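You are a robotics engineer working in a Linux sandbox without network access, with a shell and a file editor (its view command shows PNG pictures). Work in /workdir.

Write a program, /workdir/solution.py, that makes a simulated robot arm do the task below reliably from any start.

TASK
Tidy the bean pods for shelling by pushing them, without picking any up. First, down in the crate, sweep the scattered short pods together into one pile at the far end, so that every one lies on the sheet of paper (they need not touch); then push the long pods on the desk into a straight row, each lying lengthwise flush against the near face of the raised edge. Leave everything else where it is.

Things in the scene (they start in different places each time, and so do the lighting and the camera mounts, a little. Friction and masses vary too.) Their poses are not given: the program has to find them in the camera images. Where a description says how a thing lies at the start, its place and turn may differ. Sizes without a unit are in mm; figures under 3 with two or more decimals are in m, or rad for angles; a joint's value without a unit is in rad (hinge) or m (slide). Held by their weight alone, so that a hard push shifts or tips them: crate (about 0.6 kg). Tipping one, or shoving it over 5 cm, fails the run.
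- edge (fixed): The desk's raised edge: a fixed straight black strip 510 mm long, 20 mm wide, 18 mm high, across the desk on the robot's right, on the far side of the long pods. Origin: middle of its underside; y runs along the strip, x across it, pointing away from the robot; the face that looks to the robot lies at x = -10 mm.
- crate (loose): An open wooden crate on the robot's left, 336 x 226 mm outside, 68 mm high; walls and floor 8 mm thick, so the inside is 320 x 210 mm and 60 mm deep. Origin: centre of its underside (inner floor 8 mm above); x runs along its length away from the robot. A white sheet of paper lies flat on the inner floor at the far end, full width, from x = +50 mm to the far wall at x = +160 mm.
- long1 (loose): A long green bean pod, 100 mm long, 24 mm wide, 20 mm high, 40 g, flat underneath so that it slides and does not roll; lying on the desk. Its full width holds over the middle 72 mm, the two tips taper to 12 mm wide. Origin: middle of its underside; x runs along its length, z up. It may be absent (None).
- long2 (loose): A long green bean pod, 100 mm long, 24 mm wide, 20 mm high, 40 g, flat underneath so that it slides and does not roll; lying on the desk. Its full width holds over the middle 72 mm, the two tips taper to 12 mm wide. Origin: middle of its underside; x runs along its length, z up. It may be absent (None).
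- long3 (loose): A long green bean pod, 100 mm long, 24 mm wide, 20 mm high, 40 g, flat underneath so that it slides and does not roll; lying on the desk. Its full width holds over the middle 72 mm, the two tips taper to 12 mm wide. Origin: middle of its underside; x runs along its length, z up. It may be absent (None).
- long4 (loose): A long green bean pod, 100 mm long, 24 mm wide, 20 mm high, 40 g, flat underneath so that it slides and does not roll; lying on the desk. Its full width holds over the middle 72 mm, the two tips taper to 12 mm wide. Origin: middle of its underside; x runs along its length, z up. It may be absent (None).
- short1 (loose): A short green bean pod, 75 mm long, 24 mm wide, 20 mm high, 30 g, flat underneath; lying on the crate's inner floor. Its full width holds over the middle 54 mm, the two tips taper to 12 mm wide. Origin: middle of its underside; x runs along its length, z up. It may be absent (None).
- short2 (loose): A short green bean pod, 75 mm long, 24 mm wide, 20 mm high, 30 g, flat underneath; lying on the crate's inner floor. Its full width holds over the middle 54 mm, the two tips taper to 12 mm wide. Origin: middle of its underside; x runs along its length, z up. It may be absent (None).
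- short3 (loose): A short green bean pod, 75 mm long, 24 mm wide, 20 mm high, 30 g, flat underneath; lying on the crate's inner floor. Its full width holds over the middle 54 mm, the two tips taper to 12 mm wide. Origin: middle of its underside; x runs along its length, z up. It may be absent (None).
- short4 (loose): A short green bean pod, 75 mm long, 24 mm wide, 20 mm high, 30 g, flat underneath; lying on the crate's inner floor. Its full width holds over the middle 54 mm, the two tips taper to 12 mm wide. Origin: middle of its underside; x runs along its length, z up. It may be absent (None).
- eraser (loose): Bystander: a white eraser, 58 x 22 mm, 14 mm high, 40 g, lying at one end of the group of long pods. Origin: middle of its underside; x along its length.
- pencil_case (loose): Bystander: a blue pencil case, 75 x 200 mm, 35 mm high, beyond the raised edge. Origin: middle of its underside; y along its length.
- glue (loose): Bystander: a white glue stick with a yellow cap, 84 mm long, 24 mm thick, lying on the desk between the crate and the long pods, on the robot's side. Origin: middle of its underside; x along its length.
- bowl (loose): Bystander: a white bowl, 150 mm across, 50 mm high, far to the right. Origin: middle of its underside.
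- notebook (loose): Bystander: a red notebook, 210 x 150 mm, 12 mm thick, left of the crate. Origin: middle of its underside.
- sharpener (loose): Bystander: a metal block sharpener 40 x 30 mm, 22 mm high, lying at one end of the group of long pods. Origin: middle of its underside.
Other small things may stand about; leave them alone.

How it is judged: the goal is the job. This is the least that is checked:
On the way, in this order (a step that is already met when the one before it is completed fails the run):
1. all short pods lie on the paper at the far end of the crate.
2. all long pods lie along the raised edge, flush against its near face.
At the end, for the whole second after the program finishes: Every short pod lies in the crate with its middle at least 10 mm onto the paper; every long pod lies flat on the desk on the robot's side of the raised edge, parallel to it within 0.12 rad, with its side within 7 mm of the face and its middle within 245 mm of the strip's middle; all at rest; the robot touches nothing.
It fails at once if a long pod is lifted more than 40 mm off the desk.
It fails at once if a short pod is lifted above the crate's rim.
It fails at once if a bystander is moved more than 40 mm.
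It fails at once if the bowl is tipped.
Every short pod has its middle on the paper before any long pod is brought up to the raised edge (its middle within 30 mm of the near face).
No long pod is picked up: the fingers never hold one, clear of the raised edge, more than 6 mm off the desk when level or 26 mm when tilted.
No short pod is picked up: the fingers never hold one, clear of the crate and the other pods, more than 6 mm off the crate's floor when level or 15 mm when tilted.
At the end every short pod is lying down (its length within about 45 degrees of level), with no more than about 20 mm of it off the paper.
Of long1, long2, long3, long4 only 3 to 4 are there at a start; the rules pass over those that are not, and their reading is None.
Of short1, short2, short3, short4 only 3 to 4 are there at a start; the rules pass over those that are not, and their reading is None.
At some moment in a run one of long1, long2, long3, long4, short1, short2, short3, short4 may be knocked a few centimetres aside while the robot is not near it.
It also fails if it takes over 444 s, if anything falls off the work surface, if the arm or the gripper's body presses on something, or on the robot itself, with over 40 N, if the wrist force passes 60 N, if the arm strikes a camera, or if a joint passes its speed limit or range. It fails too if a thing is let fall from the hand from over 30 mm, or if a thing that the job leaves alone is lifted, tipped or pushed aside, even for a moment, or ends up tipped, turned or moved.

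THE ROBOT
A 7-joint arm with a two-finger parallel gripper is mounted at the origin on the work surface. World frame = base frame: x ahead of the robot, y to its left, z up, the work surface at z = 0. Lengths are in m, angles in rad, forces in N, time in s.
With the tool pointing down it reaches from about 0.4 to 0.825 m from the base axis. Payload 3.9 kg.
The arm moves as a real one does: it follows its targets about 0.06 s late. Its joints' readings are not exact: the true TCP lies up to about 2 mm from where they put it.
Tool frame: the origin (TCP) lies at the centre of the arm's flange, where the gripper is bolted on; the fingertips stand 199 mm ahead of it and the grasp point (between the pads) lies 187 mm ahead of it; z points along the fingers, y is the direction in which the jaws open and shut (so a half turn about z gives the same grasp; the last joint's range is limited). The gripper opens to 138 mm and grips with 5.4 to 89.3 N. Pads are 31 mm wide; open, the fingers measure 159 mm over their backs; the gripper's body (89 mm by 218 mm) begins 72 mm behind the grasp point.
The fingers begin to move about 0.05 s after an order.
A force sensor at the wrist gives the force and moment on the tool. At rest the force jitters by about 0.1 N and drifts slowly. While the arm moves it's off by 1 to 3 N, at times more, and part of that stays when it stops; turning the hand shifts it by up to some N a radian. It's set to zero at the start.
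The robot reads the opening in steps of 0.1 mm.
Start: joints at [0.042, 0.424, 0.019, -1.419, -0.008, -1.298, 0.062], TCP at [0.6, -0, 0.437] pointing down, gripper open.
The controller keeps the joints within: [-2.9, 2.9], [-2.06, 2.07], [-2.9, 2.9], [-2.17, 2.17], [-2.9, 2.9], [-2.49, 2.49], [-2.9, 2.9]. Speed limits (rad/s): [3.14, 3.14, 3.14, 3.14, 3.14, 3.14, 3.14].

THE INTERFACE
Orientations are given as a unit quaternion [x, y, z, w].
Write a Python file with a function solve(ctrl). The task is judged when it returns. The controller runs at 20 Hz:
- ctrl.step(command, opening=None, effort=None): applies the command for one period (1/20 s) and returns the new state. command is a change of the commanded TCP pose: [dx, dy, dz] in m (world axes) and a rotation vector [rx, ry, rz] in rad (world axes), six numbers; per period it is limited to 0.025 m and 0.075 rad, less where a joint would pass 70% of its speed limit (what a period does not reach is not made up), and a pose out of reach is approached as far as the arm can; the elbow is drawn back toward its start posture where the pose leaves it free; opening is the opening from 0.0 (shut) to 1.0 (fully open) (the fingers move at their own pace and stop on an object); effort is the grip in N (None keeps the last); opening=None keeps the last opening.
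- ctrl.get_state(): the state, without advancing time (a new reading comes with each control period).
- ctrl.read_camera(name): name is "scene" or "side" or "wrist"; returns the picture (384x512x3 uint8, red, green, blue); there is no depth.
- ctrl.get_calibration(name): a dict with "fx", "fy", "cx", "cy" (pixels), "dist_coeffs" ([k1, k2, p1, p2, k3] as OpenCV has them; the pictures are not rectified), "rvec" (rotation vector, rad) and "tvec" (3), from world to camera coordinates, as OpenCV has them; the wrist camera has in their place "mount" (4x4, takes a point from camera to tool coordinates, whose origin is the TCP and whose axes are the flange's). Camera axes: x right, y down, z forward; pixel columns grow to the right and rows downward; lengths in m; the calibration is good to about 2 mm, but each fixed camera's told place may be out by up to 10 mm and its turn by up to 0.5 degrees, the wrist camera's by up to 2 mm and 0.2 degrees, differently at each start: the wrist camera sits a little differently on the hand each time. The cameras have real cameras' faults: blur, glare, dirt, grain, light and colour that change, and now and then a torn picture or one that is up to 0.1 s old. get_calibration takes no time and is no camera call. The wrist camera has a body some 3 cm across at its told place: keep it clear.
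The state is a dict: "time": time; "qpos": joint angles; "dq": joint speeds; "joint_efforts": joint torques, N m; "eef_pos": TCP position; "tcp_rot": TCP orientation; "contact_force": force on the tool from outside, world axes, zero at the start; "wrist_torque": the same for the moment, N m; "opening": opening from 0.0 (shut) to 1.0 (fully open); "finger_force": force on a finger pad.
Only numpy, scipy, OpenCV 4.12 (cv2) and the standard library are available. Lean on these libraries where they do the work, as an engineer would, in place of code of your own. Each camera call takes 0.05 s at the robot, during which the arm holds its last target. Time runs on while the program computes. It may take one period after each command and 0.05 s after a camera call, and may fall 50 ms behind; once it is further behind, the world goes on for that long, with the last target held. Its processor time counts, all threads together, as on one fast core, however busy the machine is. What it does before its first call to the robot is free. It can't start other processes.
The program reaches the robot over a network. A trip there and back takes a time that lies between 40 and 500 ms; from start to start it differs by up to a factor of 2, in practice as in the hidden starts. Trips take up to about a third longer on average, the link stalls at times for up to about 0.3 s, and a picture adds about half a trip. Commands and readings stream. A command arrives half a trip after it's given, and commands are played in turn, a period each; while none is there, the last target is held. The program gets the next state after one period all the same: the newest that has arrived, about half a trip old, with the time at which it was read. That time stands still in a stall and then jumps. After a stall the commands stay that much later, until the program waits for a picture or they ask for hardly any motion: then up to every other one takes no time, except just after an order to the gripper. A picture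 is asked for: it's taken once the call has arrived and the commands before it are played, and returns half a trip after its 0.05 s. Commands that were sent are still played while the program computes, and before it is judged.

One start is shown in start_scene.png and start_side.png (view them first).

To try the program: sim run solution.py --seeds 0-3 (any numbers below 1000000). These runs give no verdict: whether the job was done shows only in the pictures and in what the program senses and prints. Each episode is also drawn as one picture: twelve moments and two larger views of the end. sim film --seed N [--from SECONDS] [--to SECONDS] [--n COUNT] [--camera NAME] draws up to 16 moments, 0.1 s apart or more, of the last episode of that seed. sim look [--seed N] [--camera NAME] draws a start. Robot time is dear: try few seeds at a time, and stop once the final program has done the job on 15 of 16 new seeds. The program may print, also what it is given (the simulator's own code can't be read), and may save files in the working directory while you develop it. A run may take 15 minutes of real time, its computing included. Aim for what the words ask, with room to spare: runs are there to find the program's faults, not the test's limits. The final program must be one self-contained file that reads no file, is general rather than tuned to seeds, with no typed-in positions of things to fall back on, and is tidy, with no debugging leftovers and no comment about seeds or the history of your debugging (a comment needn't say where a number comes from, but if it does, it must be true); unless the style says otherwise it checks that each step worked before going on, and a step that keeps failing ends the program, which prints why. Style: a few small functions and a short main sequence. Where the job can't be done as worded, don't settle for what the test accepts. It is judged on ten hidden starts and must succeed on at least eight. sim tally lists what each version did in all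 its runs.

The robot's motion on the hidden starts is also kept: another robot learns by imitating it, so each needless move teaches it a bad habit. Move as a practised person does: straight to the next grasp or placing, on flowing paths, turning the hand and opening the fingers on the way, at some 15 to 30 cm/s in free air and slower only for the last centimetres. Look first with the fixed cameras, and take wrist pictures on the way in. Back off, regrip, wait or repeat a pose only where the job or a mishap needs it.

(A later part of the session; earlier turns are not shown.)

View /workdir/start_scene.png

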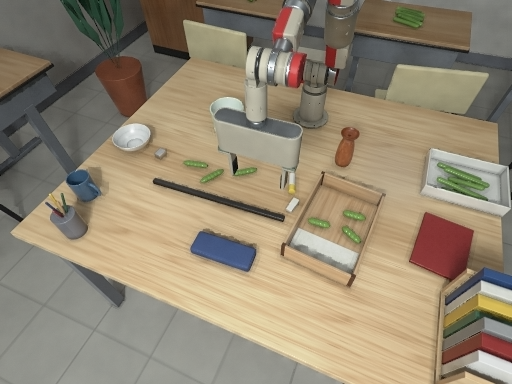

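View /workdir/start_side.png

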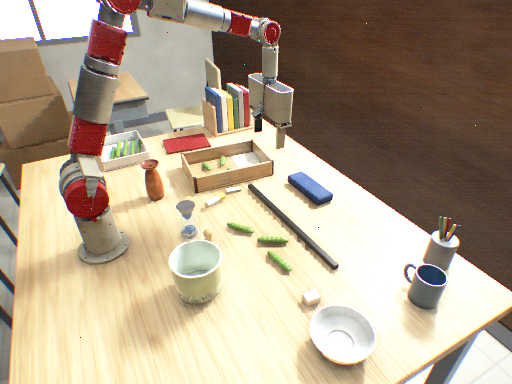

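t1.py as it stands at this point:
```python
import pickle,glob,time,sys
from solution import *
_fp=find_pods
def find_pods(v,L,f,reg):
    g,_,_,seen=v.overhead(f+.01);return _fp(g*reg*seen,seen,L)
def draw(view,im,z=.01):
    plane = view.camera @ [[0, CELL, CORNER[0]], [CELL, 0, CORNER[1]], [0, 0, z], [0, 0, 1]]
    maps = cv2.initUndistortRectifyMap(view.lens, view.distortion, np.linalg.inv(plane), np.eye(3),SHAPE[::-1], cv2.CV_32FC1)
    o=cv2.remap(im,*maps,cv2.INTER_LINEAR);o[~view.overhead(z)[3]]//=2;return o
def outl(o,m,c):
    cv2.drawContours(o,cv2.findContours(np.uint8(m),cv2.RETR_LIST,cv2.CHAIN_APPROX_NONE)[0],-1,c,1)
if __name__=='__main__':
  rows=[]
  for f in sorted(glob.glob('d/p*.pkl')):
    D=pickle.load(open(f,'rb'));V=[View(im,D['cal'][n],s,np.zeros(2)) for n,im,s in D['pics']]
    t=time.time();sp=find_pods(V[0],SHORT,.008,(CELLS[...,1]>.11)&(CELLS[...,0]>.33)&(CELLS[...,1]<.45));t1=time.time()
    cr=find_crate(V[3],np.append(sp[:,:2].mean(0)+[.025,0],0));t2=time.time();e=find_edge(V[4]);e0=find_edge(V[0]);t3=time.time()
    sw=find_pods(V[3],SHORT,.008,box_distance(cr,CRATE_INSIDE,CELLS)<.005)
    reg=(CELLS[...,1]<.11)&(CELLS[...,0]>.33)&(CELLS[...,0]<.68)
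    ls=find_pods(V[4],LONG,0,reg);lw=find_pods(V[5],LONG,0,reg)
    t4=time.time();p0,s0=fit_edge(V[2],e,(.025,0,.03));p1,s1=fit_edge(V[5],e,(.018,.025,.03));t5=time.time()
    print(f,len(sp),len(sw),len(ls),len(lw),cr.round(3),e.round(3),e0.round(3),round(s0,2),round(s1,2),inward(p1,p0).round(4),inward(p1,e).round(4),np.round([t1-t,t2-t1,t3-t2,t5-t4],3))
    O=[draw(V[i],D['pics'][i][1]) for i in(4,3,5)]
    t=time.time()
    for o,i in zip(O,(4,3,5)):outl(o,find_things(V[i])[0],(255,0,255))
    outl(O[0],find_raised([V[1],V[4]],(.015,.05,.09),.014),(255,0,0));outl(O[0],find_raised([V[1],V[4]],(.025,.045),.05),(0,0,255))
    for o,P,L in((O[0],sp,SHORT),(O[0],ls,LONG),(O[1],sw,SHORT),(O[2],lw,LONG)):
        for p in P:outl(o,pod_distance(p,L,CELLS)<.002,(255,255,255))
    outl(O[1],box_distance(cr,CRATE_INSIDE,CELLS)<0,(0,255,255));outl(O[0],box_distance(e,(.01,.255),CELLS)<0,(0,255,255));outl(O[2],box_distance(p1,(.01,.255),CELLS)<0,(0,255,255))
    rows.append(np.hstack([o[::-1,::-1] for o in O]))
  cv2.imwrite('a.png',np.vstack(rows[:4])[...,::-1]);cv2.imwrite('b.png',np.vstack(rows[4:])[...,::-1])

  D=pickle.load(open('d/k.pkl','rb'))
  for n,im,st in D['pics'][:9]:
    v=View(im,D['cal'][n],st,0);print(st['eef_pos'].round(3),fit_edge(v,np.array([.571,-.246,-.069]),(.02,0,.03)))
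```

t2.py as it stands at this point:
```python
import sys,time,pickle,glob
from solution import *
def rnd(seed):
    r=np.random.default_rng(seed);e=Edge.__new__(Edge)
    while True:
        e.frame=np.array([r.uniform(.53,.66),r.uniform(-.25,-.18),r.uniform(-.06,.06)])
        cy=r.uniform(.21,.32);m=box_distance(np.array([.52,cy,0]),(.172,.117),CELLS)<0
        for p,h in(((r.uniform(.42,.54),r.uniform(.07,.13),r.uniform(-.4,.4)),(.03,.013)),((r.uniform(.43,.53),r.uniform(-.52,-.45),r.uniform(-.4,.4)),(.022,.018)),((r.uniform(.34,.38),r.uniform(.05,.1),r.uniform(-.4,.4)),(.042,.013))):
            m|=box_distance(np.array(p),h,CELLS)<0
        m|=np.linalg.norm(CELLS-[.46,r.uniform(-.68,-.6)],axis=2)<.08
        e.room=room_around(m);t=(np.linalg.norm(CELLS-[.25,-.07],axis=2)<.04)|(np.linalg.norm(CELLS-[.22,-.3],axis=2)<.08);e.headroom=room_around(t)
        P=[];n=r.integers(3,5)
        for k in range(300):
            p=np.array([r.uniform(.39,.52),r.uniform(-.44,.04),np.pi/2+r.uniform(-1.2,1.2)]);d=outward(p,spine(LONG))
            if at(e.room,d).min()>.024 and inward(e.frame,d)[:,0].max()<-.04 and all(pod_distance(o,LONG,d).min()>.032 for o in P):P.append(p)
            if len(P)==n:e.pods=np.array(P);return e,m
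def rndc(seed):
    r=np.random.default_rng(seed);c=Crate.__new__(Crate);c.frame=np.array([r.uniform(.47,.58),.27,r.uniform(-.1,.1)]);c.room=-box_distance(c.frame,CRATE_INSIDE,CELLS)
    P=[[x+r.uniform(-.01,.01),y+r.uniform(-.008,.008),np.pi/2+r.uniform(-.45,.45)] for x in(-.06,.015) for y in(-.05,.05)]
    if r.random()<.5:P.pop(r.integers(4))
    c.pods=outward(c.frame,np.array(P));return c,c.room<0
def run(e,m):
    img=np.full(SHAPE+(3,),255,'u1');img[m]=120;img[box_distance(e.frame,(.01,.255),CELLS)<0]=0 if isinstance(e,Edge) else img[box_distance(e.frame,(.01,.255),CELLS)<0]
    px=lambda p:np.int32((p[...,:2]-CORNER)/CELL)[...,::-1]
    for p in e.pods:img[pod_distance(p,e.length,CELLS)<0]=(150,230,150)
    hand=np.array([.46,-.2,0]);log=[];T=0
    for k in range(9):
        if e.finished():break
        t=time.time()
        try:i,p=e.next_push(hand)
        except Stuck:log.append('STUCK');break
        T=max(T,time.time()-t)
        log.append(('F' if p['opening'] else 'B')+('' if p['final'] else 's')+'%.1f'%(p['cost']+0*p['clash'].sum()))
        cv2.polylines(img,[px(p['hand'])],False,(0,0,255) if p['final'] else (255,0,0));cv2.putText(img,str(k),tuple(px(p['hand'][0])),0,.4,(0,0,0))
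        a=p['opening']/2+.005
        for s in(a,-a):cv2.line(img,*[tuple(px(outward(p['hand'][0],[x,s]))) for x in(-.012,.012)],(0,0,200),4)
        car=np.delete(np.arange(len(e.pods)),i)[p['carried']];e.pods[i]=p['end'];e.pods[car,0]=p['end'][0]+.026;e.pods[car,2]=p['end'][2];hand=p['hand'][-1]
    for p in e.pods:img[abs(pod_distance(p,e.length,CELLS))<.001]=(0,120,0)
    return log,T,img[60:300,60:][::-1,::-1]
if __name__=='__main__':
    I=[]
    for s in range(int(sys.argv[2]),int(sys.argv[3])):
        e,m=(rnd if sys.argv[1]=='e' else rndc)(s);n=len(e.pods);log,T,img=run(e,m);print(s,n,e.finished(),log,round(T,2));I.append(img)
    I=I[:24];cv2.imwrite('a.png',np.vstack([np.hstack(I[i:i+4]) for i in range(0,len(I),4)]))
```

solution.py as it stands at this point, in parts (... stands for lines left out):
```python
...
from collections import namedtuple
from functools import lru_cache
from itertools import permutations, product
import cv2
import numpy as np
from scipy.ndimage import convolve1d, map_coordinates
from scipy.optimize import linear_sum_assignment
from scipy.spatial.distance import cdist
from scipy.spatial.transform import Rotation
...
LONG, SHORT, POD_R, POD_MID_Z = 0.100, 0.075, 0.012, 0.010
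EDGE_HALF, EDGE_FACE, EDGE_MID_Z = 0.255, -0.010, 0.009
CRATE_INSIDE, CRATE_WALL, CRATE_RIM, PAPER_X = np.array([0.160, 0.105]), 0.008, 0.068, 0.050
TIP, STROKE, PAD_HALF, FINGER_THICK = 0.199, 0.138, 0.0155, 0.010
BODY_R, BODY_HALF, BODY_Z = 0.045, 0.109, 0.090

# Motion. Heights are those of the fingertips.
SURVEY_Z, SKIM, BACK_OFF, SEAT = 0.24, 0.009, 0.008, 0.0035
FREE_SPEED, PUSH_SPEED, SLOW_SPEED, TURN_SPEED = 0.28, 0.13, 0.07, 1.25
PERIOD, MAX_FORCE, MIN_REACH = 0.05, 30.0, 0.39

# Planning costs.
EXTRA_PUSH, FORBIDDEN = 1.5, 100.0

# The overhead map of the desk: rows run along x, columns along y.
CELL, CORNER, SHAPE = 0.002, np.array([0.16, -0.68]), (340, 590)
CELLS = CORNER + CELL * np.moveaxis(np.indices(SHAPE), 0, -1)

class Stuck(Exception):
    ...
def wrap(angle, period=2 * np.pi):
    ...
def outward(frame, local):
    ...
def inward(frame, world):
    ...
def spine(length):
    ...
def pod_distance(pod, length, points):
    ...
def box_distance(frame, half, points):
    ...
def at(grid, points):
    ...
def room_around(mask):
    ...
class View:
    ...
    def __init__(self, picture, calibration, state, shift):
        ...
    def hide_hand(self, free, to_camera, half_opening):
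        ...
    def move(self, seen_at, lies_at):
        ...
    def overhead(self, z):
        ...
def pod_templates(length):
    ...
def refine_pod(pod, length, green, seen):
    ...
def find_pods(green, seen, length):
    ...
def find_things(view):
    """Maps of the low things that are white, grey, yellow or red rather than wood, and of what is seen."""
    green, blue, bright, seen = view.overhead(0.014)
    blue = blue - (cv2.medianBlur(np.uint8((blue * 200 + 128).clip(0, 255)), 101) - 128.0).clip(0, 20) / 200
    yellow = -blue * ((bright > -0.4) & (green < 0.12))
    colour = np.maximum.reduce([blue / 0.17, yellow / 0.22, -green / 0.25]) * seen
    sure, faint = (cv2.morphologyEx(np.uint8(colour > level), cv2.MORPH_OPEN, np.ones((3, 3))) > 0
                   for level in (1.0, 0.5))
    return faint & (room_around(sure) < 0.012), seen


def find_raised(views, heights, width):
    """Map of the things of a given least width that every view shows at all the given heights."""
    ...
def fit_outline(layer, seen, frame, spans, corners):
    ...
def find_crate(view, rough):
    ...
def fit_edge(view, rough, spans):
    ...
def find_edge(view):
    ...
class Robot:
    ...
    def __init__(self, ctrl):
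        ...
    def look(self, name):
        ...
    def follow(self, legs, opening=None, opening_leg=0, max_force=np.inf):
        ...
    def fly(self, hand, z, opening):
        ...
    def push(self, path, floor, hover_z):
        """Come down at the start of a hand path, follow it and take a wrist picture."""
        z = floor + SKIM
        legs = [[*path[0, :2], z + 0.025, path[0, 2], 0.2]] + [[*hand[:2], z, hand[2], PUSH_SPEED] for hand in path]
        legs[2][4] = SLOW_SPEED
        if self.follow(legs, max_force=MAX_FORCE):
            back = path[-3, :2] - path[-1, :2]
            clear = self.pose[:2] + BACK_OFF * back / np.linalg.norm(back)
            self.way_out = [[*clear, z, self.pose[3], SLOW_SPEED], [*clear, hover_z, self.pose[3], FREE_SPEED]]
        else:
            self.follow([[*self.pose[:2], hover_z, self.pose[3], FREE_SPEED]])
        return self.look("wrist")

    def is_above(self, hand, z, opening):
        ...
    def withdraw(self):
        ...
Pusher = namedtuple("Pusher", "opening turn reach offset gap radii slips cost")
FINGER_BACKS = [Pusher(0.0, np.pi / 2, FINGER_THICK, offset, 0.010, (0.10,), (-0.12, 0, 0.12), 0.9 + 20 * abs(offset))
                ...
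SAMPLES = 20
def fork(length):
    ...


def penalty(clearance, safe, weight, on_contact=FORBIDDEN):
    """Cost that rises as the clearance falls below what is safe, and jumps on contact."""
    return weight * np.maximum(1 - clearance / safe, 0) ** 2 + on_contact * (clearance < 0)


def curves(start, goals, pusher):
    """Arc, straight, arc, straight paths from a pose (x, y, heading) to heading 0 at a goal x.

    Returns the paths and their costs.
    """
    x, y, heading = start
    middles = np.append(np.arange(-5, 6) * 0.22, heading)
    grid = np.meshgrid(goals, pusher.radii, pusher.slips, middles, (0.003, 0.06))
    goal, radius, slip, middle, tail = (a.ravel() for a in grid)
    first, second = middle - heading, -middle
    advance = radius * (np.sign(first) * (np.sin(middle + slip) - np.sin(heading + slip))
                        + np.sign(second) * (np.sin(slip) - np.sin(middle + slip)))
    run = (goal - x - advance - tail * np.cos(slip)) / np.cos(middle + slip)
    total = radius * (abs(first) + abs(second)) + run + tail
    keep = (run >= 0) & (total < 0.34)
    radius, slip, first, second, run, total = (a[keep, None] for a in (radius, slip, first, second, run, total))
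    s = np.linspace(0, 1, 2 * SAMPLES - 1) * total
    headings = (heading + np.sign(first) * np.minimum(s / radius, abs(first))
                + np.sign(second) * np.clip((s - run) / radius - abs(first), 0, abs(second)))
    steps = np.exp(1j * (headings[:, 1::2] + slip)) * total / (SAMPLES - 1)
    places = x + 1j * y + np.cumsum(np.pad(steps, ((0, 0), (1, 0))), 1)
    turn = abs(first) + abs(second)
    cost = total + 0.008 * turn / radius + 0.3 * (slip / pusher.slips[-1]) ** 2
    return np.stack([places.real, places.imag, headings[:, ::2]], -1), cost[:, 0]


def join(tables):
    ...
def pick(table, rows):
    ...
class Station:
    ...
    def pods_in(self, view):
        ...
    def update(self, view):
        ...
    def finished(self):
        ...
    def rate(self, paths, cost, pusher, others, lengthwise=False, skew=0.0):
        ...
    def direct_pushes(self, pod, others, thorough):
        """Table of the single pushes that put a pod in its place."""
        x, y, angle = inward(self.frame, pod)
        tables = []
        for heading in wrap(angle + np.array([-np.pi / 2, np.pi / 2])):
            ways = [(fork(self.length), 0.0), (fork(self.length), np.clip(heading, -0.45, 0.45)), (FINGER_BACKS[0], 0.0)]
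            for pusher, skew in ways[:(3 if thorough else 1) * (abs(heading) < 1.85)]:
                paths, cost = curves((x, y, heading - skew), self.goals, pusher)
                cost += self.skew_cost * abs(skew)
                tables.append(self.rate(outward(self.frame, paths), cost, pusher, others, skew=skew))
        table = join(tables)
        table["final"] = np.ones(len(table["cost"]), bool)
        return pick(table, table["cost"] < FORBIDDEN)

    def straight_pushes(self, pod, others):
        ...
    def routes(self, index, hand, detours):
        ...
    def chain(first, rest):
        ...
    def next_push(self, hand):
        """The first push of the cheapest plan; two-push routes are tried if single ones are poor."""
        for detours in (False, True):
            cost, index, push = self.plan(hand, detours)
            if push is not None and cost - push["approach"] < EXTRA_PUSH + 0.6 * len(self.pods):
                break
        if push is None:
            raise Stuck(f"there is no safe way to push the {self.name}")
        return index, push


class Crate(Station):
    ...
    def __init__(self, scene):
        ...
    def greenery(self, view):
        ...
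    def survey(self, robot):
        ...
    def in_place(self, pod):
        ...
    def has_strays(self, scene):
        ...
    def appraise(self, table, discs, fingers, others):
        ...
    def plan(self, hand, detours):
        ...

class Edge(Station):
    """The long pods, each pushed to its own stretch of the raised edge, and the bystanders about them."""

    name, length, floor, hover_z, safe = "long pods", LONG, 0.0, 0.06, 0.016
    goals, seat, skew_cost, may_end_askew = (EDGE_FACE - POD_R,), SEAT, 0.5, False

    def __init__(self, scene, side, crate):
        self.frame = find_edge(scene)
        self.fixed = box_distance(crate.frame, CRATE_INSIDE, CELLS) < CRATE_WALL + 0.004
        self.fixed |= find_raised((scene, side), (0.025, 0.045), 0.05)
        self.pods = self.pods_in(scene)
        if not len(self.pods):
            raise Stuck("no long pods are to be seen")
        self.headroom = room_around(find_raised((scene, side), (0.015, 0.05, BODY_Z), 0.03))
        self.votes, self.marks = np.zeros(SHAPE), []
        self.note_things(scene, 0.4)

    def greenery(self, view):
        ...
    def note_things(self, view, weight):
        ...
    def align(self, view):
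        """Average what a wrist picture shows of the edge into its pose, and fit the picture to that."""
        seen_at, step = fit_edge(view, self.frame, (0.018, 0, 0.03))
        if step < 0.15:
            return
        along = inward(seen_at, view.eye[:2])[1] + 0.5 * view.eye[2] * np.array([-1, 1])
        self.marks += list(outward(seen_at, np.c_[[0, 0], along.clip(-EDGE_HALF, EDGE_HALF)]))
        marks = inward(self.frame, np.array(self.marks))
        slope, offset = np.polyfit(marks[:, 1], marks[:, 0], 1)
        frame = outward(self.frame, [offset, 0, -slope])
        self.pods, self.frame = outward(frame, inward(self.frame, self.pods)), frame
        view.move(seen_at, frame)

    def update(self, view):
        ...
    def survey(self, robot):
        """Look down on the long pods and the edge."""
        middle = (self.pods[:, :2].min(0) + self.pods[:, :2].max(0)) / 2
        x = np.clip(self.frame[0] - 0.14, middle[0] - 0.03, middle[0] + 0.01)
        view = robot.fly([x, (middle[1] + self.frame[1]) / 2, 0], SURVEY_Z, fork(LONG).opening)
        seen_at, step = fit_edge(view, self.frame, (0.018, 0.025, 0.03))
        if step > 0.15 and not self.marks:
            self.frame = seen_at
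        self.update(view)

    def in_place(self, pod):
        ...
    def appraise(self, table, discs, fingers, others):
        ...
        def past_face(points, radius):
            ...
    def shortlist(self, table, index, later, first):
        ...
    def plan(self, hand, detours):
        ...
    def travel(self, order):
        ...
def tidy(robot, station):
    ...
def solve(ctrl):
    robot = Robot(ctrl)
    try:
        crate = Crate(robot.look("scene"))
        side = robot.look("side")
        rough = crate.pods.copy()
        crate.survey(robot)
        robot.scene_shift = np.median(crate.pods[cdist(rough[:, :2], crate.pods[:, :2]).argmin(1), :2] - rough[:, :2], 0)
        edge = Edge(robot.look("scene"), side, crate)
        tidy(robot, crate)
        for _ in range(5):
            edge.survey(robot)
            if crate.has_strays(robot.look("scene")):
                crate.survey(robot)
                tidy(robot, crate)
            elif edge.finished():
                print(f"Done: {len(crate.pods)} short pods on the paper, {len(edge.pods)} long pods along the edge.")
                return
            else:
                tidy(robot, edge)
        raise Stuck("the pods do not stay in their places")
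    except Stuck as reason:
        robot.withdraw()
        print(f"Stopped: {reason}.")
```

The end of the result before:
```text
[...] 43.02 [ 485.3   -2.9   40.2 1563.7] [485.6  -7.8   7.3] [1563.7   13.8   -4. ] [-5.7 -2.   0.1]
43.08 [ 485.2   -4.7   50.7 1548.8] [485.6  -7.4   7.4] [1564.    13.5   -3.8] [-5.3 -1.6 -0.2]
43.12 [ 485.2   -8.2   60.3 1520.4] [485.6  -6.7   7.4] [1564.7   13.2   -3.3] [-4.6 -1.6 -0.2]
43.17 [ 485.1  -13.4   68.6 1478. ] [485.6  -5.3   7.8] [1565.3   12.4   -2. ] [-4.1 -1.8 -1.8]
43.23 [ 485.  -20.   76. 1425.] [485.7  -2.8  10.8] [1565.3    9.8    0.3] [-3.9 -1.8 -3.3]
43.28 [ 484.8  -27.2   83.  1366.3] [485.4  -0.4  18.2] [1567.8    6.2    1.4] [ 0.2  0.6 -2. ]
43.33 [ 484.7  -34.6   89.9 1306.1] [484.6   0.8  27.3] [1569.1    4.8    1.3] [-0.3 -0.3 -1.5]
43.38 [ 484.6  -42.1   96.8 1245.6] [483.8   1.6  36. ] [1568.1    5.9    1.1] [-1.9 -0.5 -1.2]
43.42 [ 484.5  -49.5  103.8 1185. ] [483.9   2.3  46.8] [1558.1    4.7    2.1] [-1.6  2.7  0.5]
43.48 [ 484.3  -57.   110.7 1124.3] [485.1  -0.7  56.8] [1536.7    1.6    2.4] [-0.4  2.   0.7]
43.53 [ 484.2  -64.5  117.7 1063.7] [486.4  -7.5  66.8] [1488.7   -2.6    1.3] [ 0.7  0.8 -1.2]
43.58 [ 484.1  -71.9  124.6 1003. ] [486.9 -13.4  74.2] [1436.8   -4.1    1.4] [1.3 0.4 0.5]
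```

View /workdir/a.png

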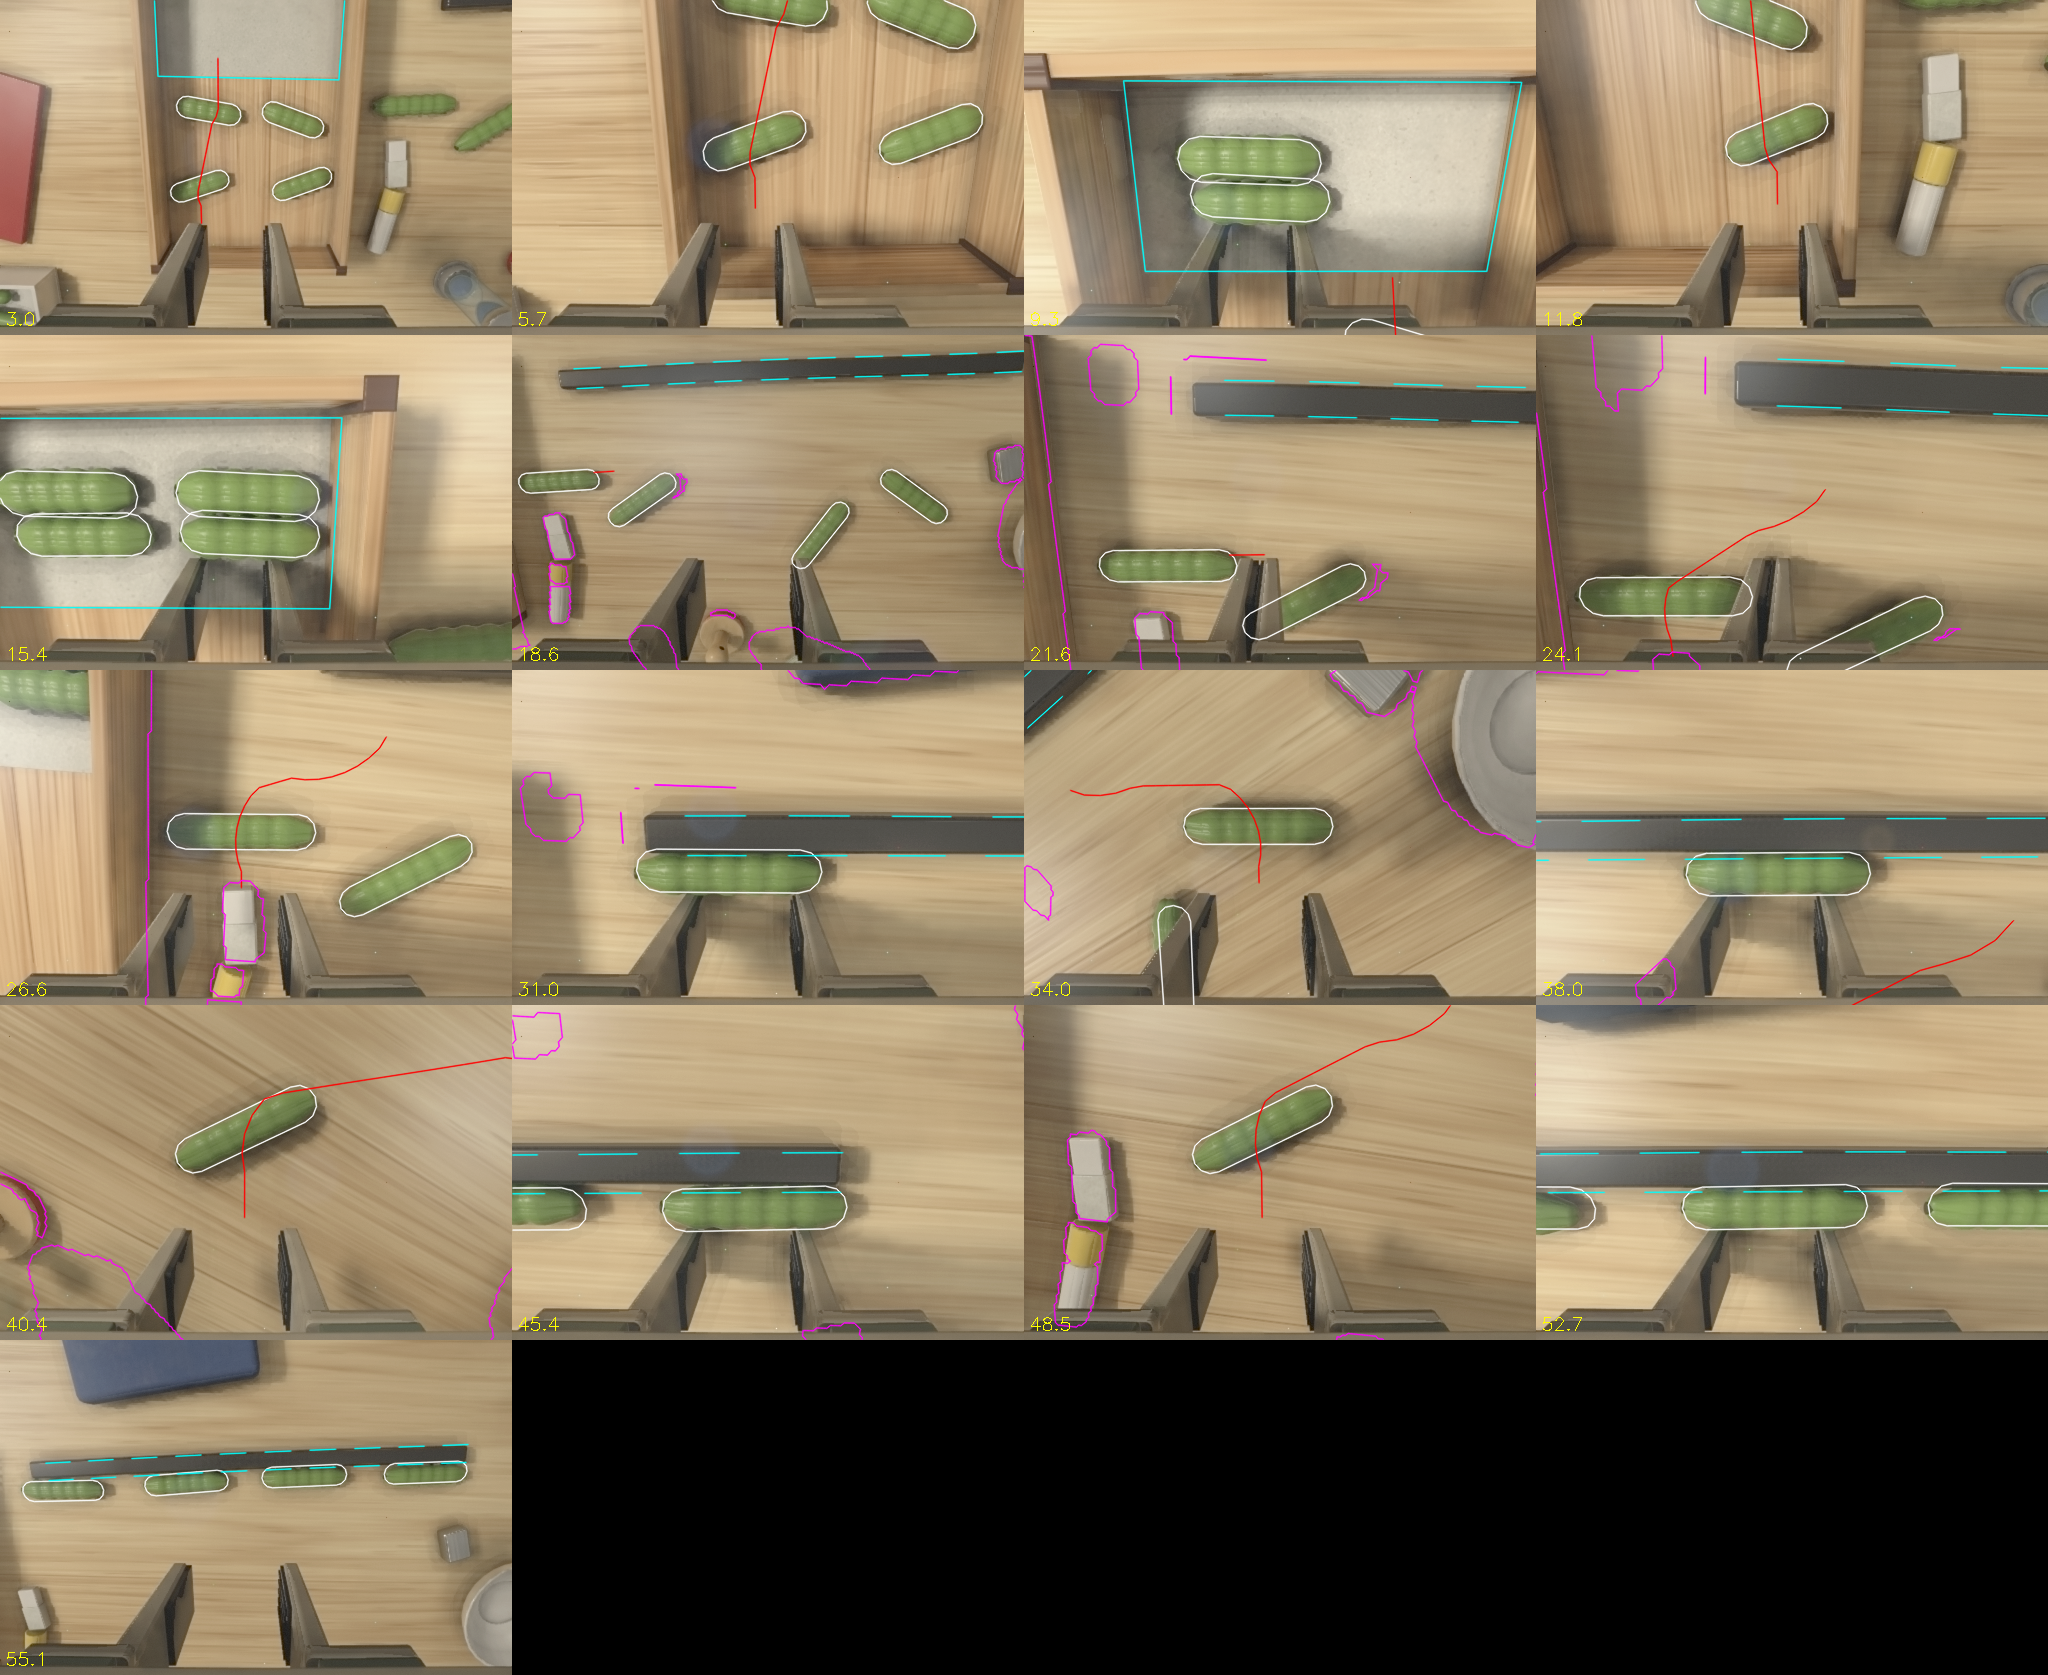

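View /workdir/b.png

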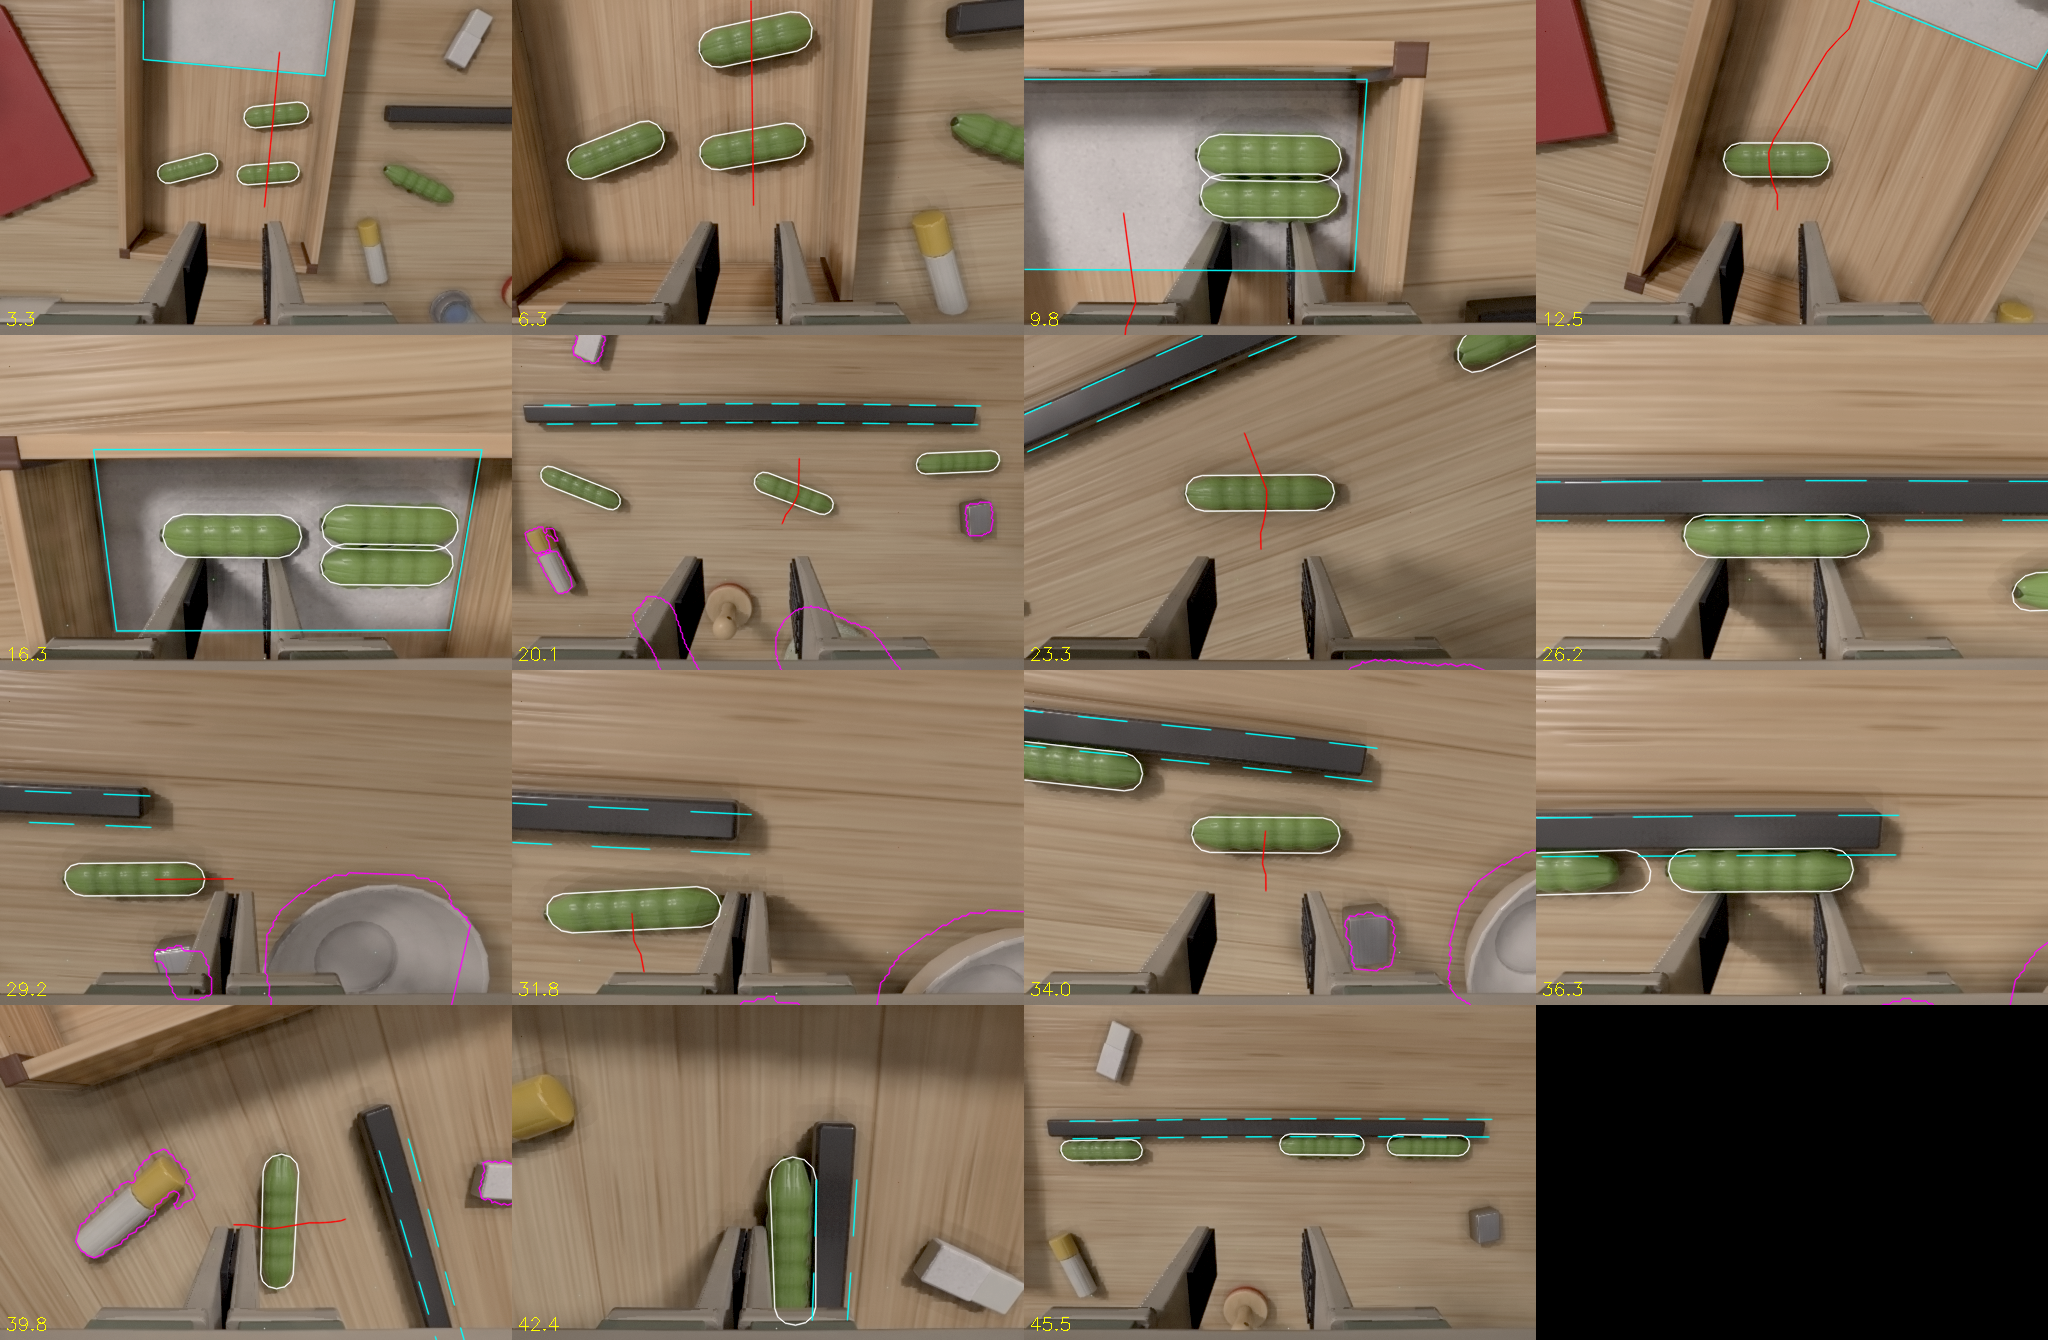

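```bash
cd /workdir; cat > ed5.py <<'E'
s=open('solution.py').read()
def rep(a,b):
    global s
    assert s.count(a)>=1,a
    s=s.replace(a,b)
rep("0.24, 0.009, 0.008, 0.0035","0.24, 0.009, 0.018, 0.003")
rep('''            back = path[-3, :2] - path[-1, :2]
            clear = self.pose[:2] + BACK_OFF * back / np.linalg.norm(back)
''','''            clear = path[abs(np.linalg.norm(path[:, :2] - path[-1, :2], axis=1) - BACK_OFF).argmin(), :2]
''')
rep('''    sure, faint = (cv2.morphologyEx(np.uint8(colour > level), cv2.MORPH_OPEN, np.ones((3, 3))) > 0
                   for level in (1.0, 0.5))
    return faint & (room_around(sure) < 0.012), seen
''','''    sure, faint = (cv2.morphologyEx(np.uint8(colour > level), cv2.MORPH_OPEN, np.ones((3, 3))) > 0
                   for level in (1.0, 0.5))
    # Haze and dirt on the lens have soft outlines; things have sharp ones.
    span = 3 + 2 * round(1.5 * view.eye[2])
    sharp = colour - cv2.erode(np.where(seen, colour, 9).clip(0), np.ones((span, span))) > 0.6
    return faint & (room_around(sure & sharp) < 0.012), seen
''')
rep("def curves(start, goals, pusher):","def curves(start, goals, pusher, thorough):")
rep("grid = np.meshgrid(goals, pusher.radii, pusher.slips, middles, (0.003, 0.06))","""count = 2 if thorough else 1
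    grid = np.meshgrid(goals, pusher.radii[:count], pusher.slips, middles, (0.003, 0.06)[:count])""")
rep("self.goals, pusher)\n","self.goals, pusher, thorough)\n")
rep("cost = total + 0.008","cost = 1.6 * total + 0.008")
rep("+ 0.6 * len(self.pods)","+ 0.7 * len(self.pods)")
rep('''    def __init__(self, scene, side, crate):
        self.frame = find_edge(scene)
''','''    def __init__(self, scene, side, wrist, crate):
        self.frame = find_edge(scene)
        seen_at, step = fit_edge(wrist, self.frame, (0.025, 0, 0.045))
        if step > CLEAR_STEP:
            self.frame = seen_at
''')
rep("step < 0.15","step < CLEAR_STEP");rep("step > 0.15","step > CLEAR_STEP")
rep("# Planning costs.","# The least step in colour across the raised edge's outline at which a wrist picture is trusted.\nCLEAR_STEP = 0.14\n\n# Planning costs.")
rep('side = robot.look("side")','side, wrist = robot.look("side"), robot.look("wrist")');rep("side, crate)\n","side, wrist, crate)\n")
open('solution.py','w').write(s)
s=open('t2.py').read()
s=s.replace("if __name__","""def knock(e,r,i):
    for k in range(200):
        a=r.uniform(0,6.3);p=e.pods[i]+[*(r.uniform(.025,.06)*np.array([np.cos(a),np.sin(a)])),r.uniform(-.7,.7)];d=outward(p,spine(e.length))
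        if at(e.room,d).min()>.014 and (isinstance(e,Crate) or inward(e.frame,d)[:,0].max()<-.023) and all(pod_distance(o,e.length,d).min()>.013 for o in np.delete(e.pods,i,0)):e.pods[i]=p;return
def rndk(s,f,after):
    e,m=f(s);r=np.random.default_rng(s)
    if after:run(e,m)
    knock(e,r,r.integers(len(e.pods)));return e,m
if __name__""")
s=s.replace("(rnd if sys.argv[1]=='e' else rndc)(s)","{'e':rnd,'c':rndc,'ek':lambda s:rndk(s,rnd,1),'ck':lambda s:rndk(s,rndc,1),'cb':lambda s:rndk(s,rndc,0)}[sys.argv[1]](s)")
s=s.replace(";I.append(img)",";I+=[img]*(not e.finished() or len(log)>n+1 or (sys.argv[1][-1]=='k' and len(log)>2))")
s=s.replace("I=I[:24];","I=I[:24];I+=[0*img]*(4-len(I)%4);").replace("'a.png'","sys.argv[1]+'.png'")
open('t2.py','w').write(s)
E
python3 ed5.py; export OMP_NUM_THREADS=1 OPENBLAS_NUM_THREADS=1; (python3 t2.py e 0 200 >e.log & python3 t2.py ek 0 120 > ek.log & python3 t2.py ck 0 150 >ck.log & python3 t2.py cb 0 150 > cb.log; wait); for f in e ek ck cb; do echo $f; grep -c True $f.log; grep False $f.log; awk '{print $NF}' $f.log | sort -n | tail -1; done; python3 t1.py >/dev/null
```

View /workdir/b.png

```text
e
197
65 4 False ['STUCK'] 0
128 3 False ['STUCK'] 0
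157 3 False ['STUCK'] 0
0.76
ek
119
65 4 False ['STUCK'] 0
0.18
ck
150
0.04
cb
145
1 3 False ['F0.9', 'STUCK'] 0.14
78 4 False ['F0.9', 'F1.4', 'STUCK'] 0.25
104 3 False ['F0.5', 'F0.9', 'STUCK'] 0.17
113 3 False ['F0.4', 'F0.6', 'STUCK'] 0.17
135 3 False ['F0.4', 'F0.6', 'STUCK'] 0.17
0.58
```

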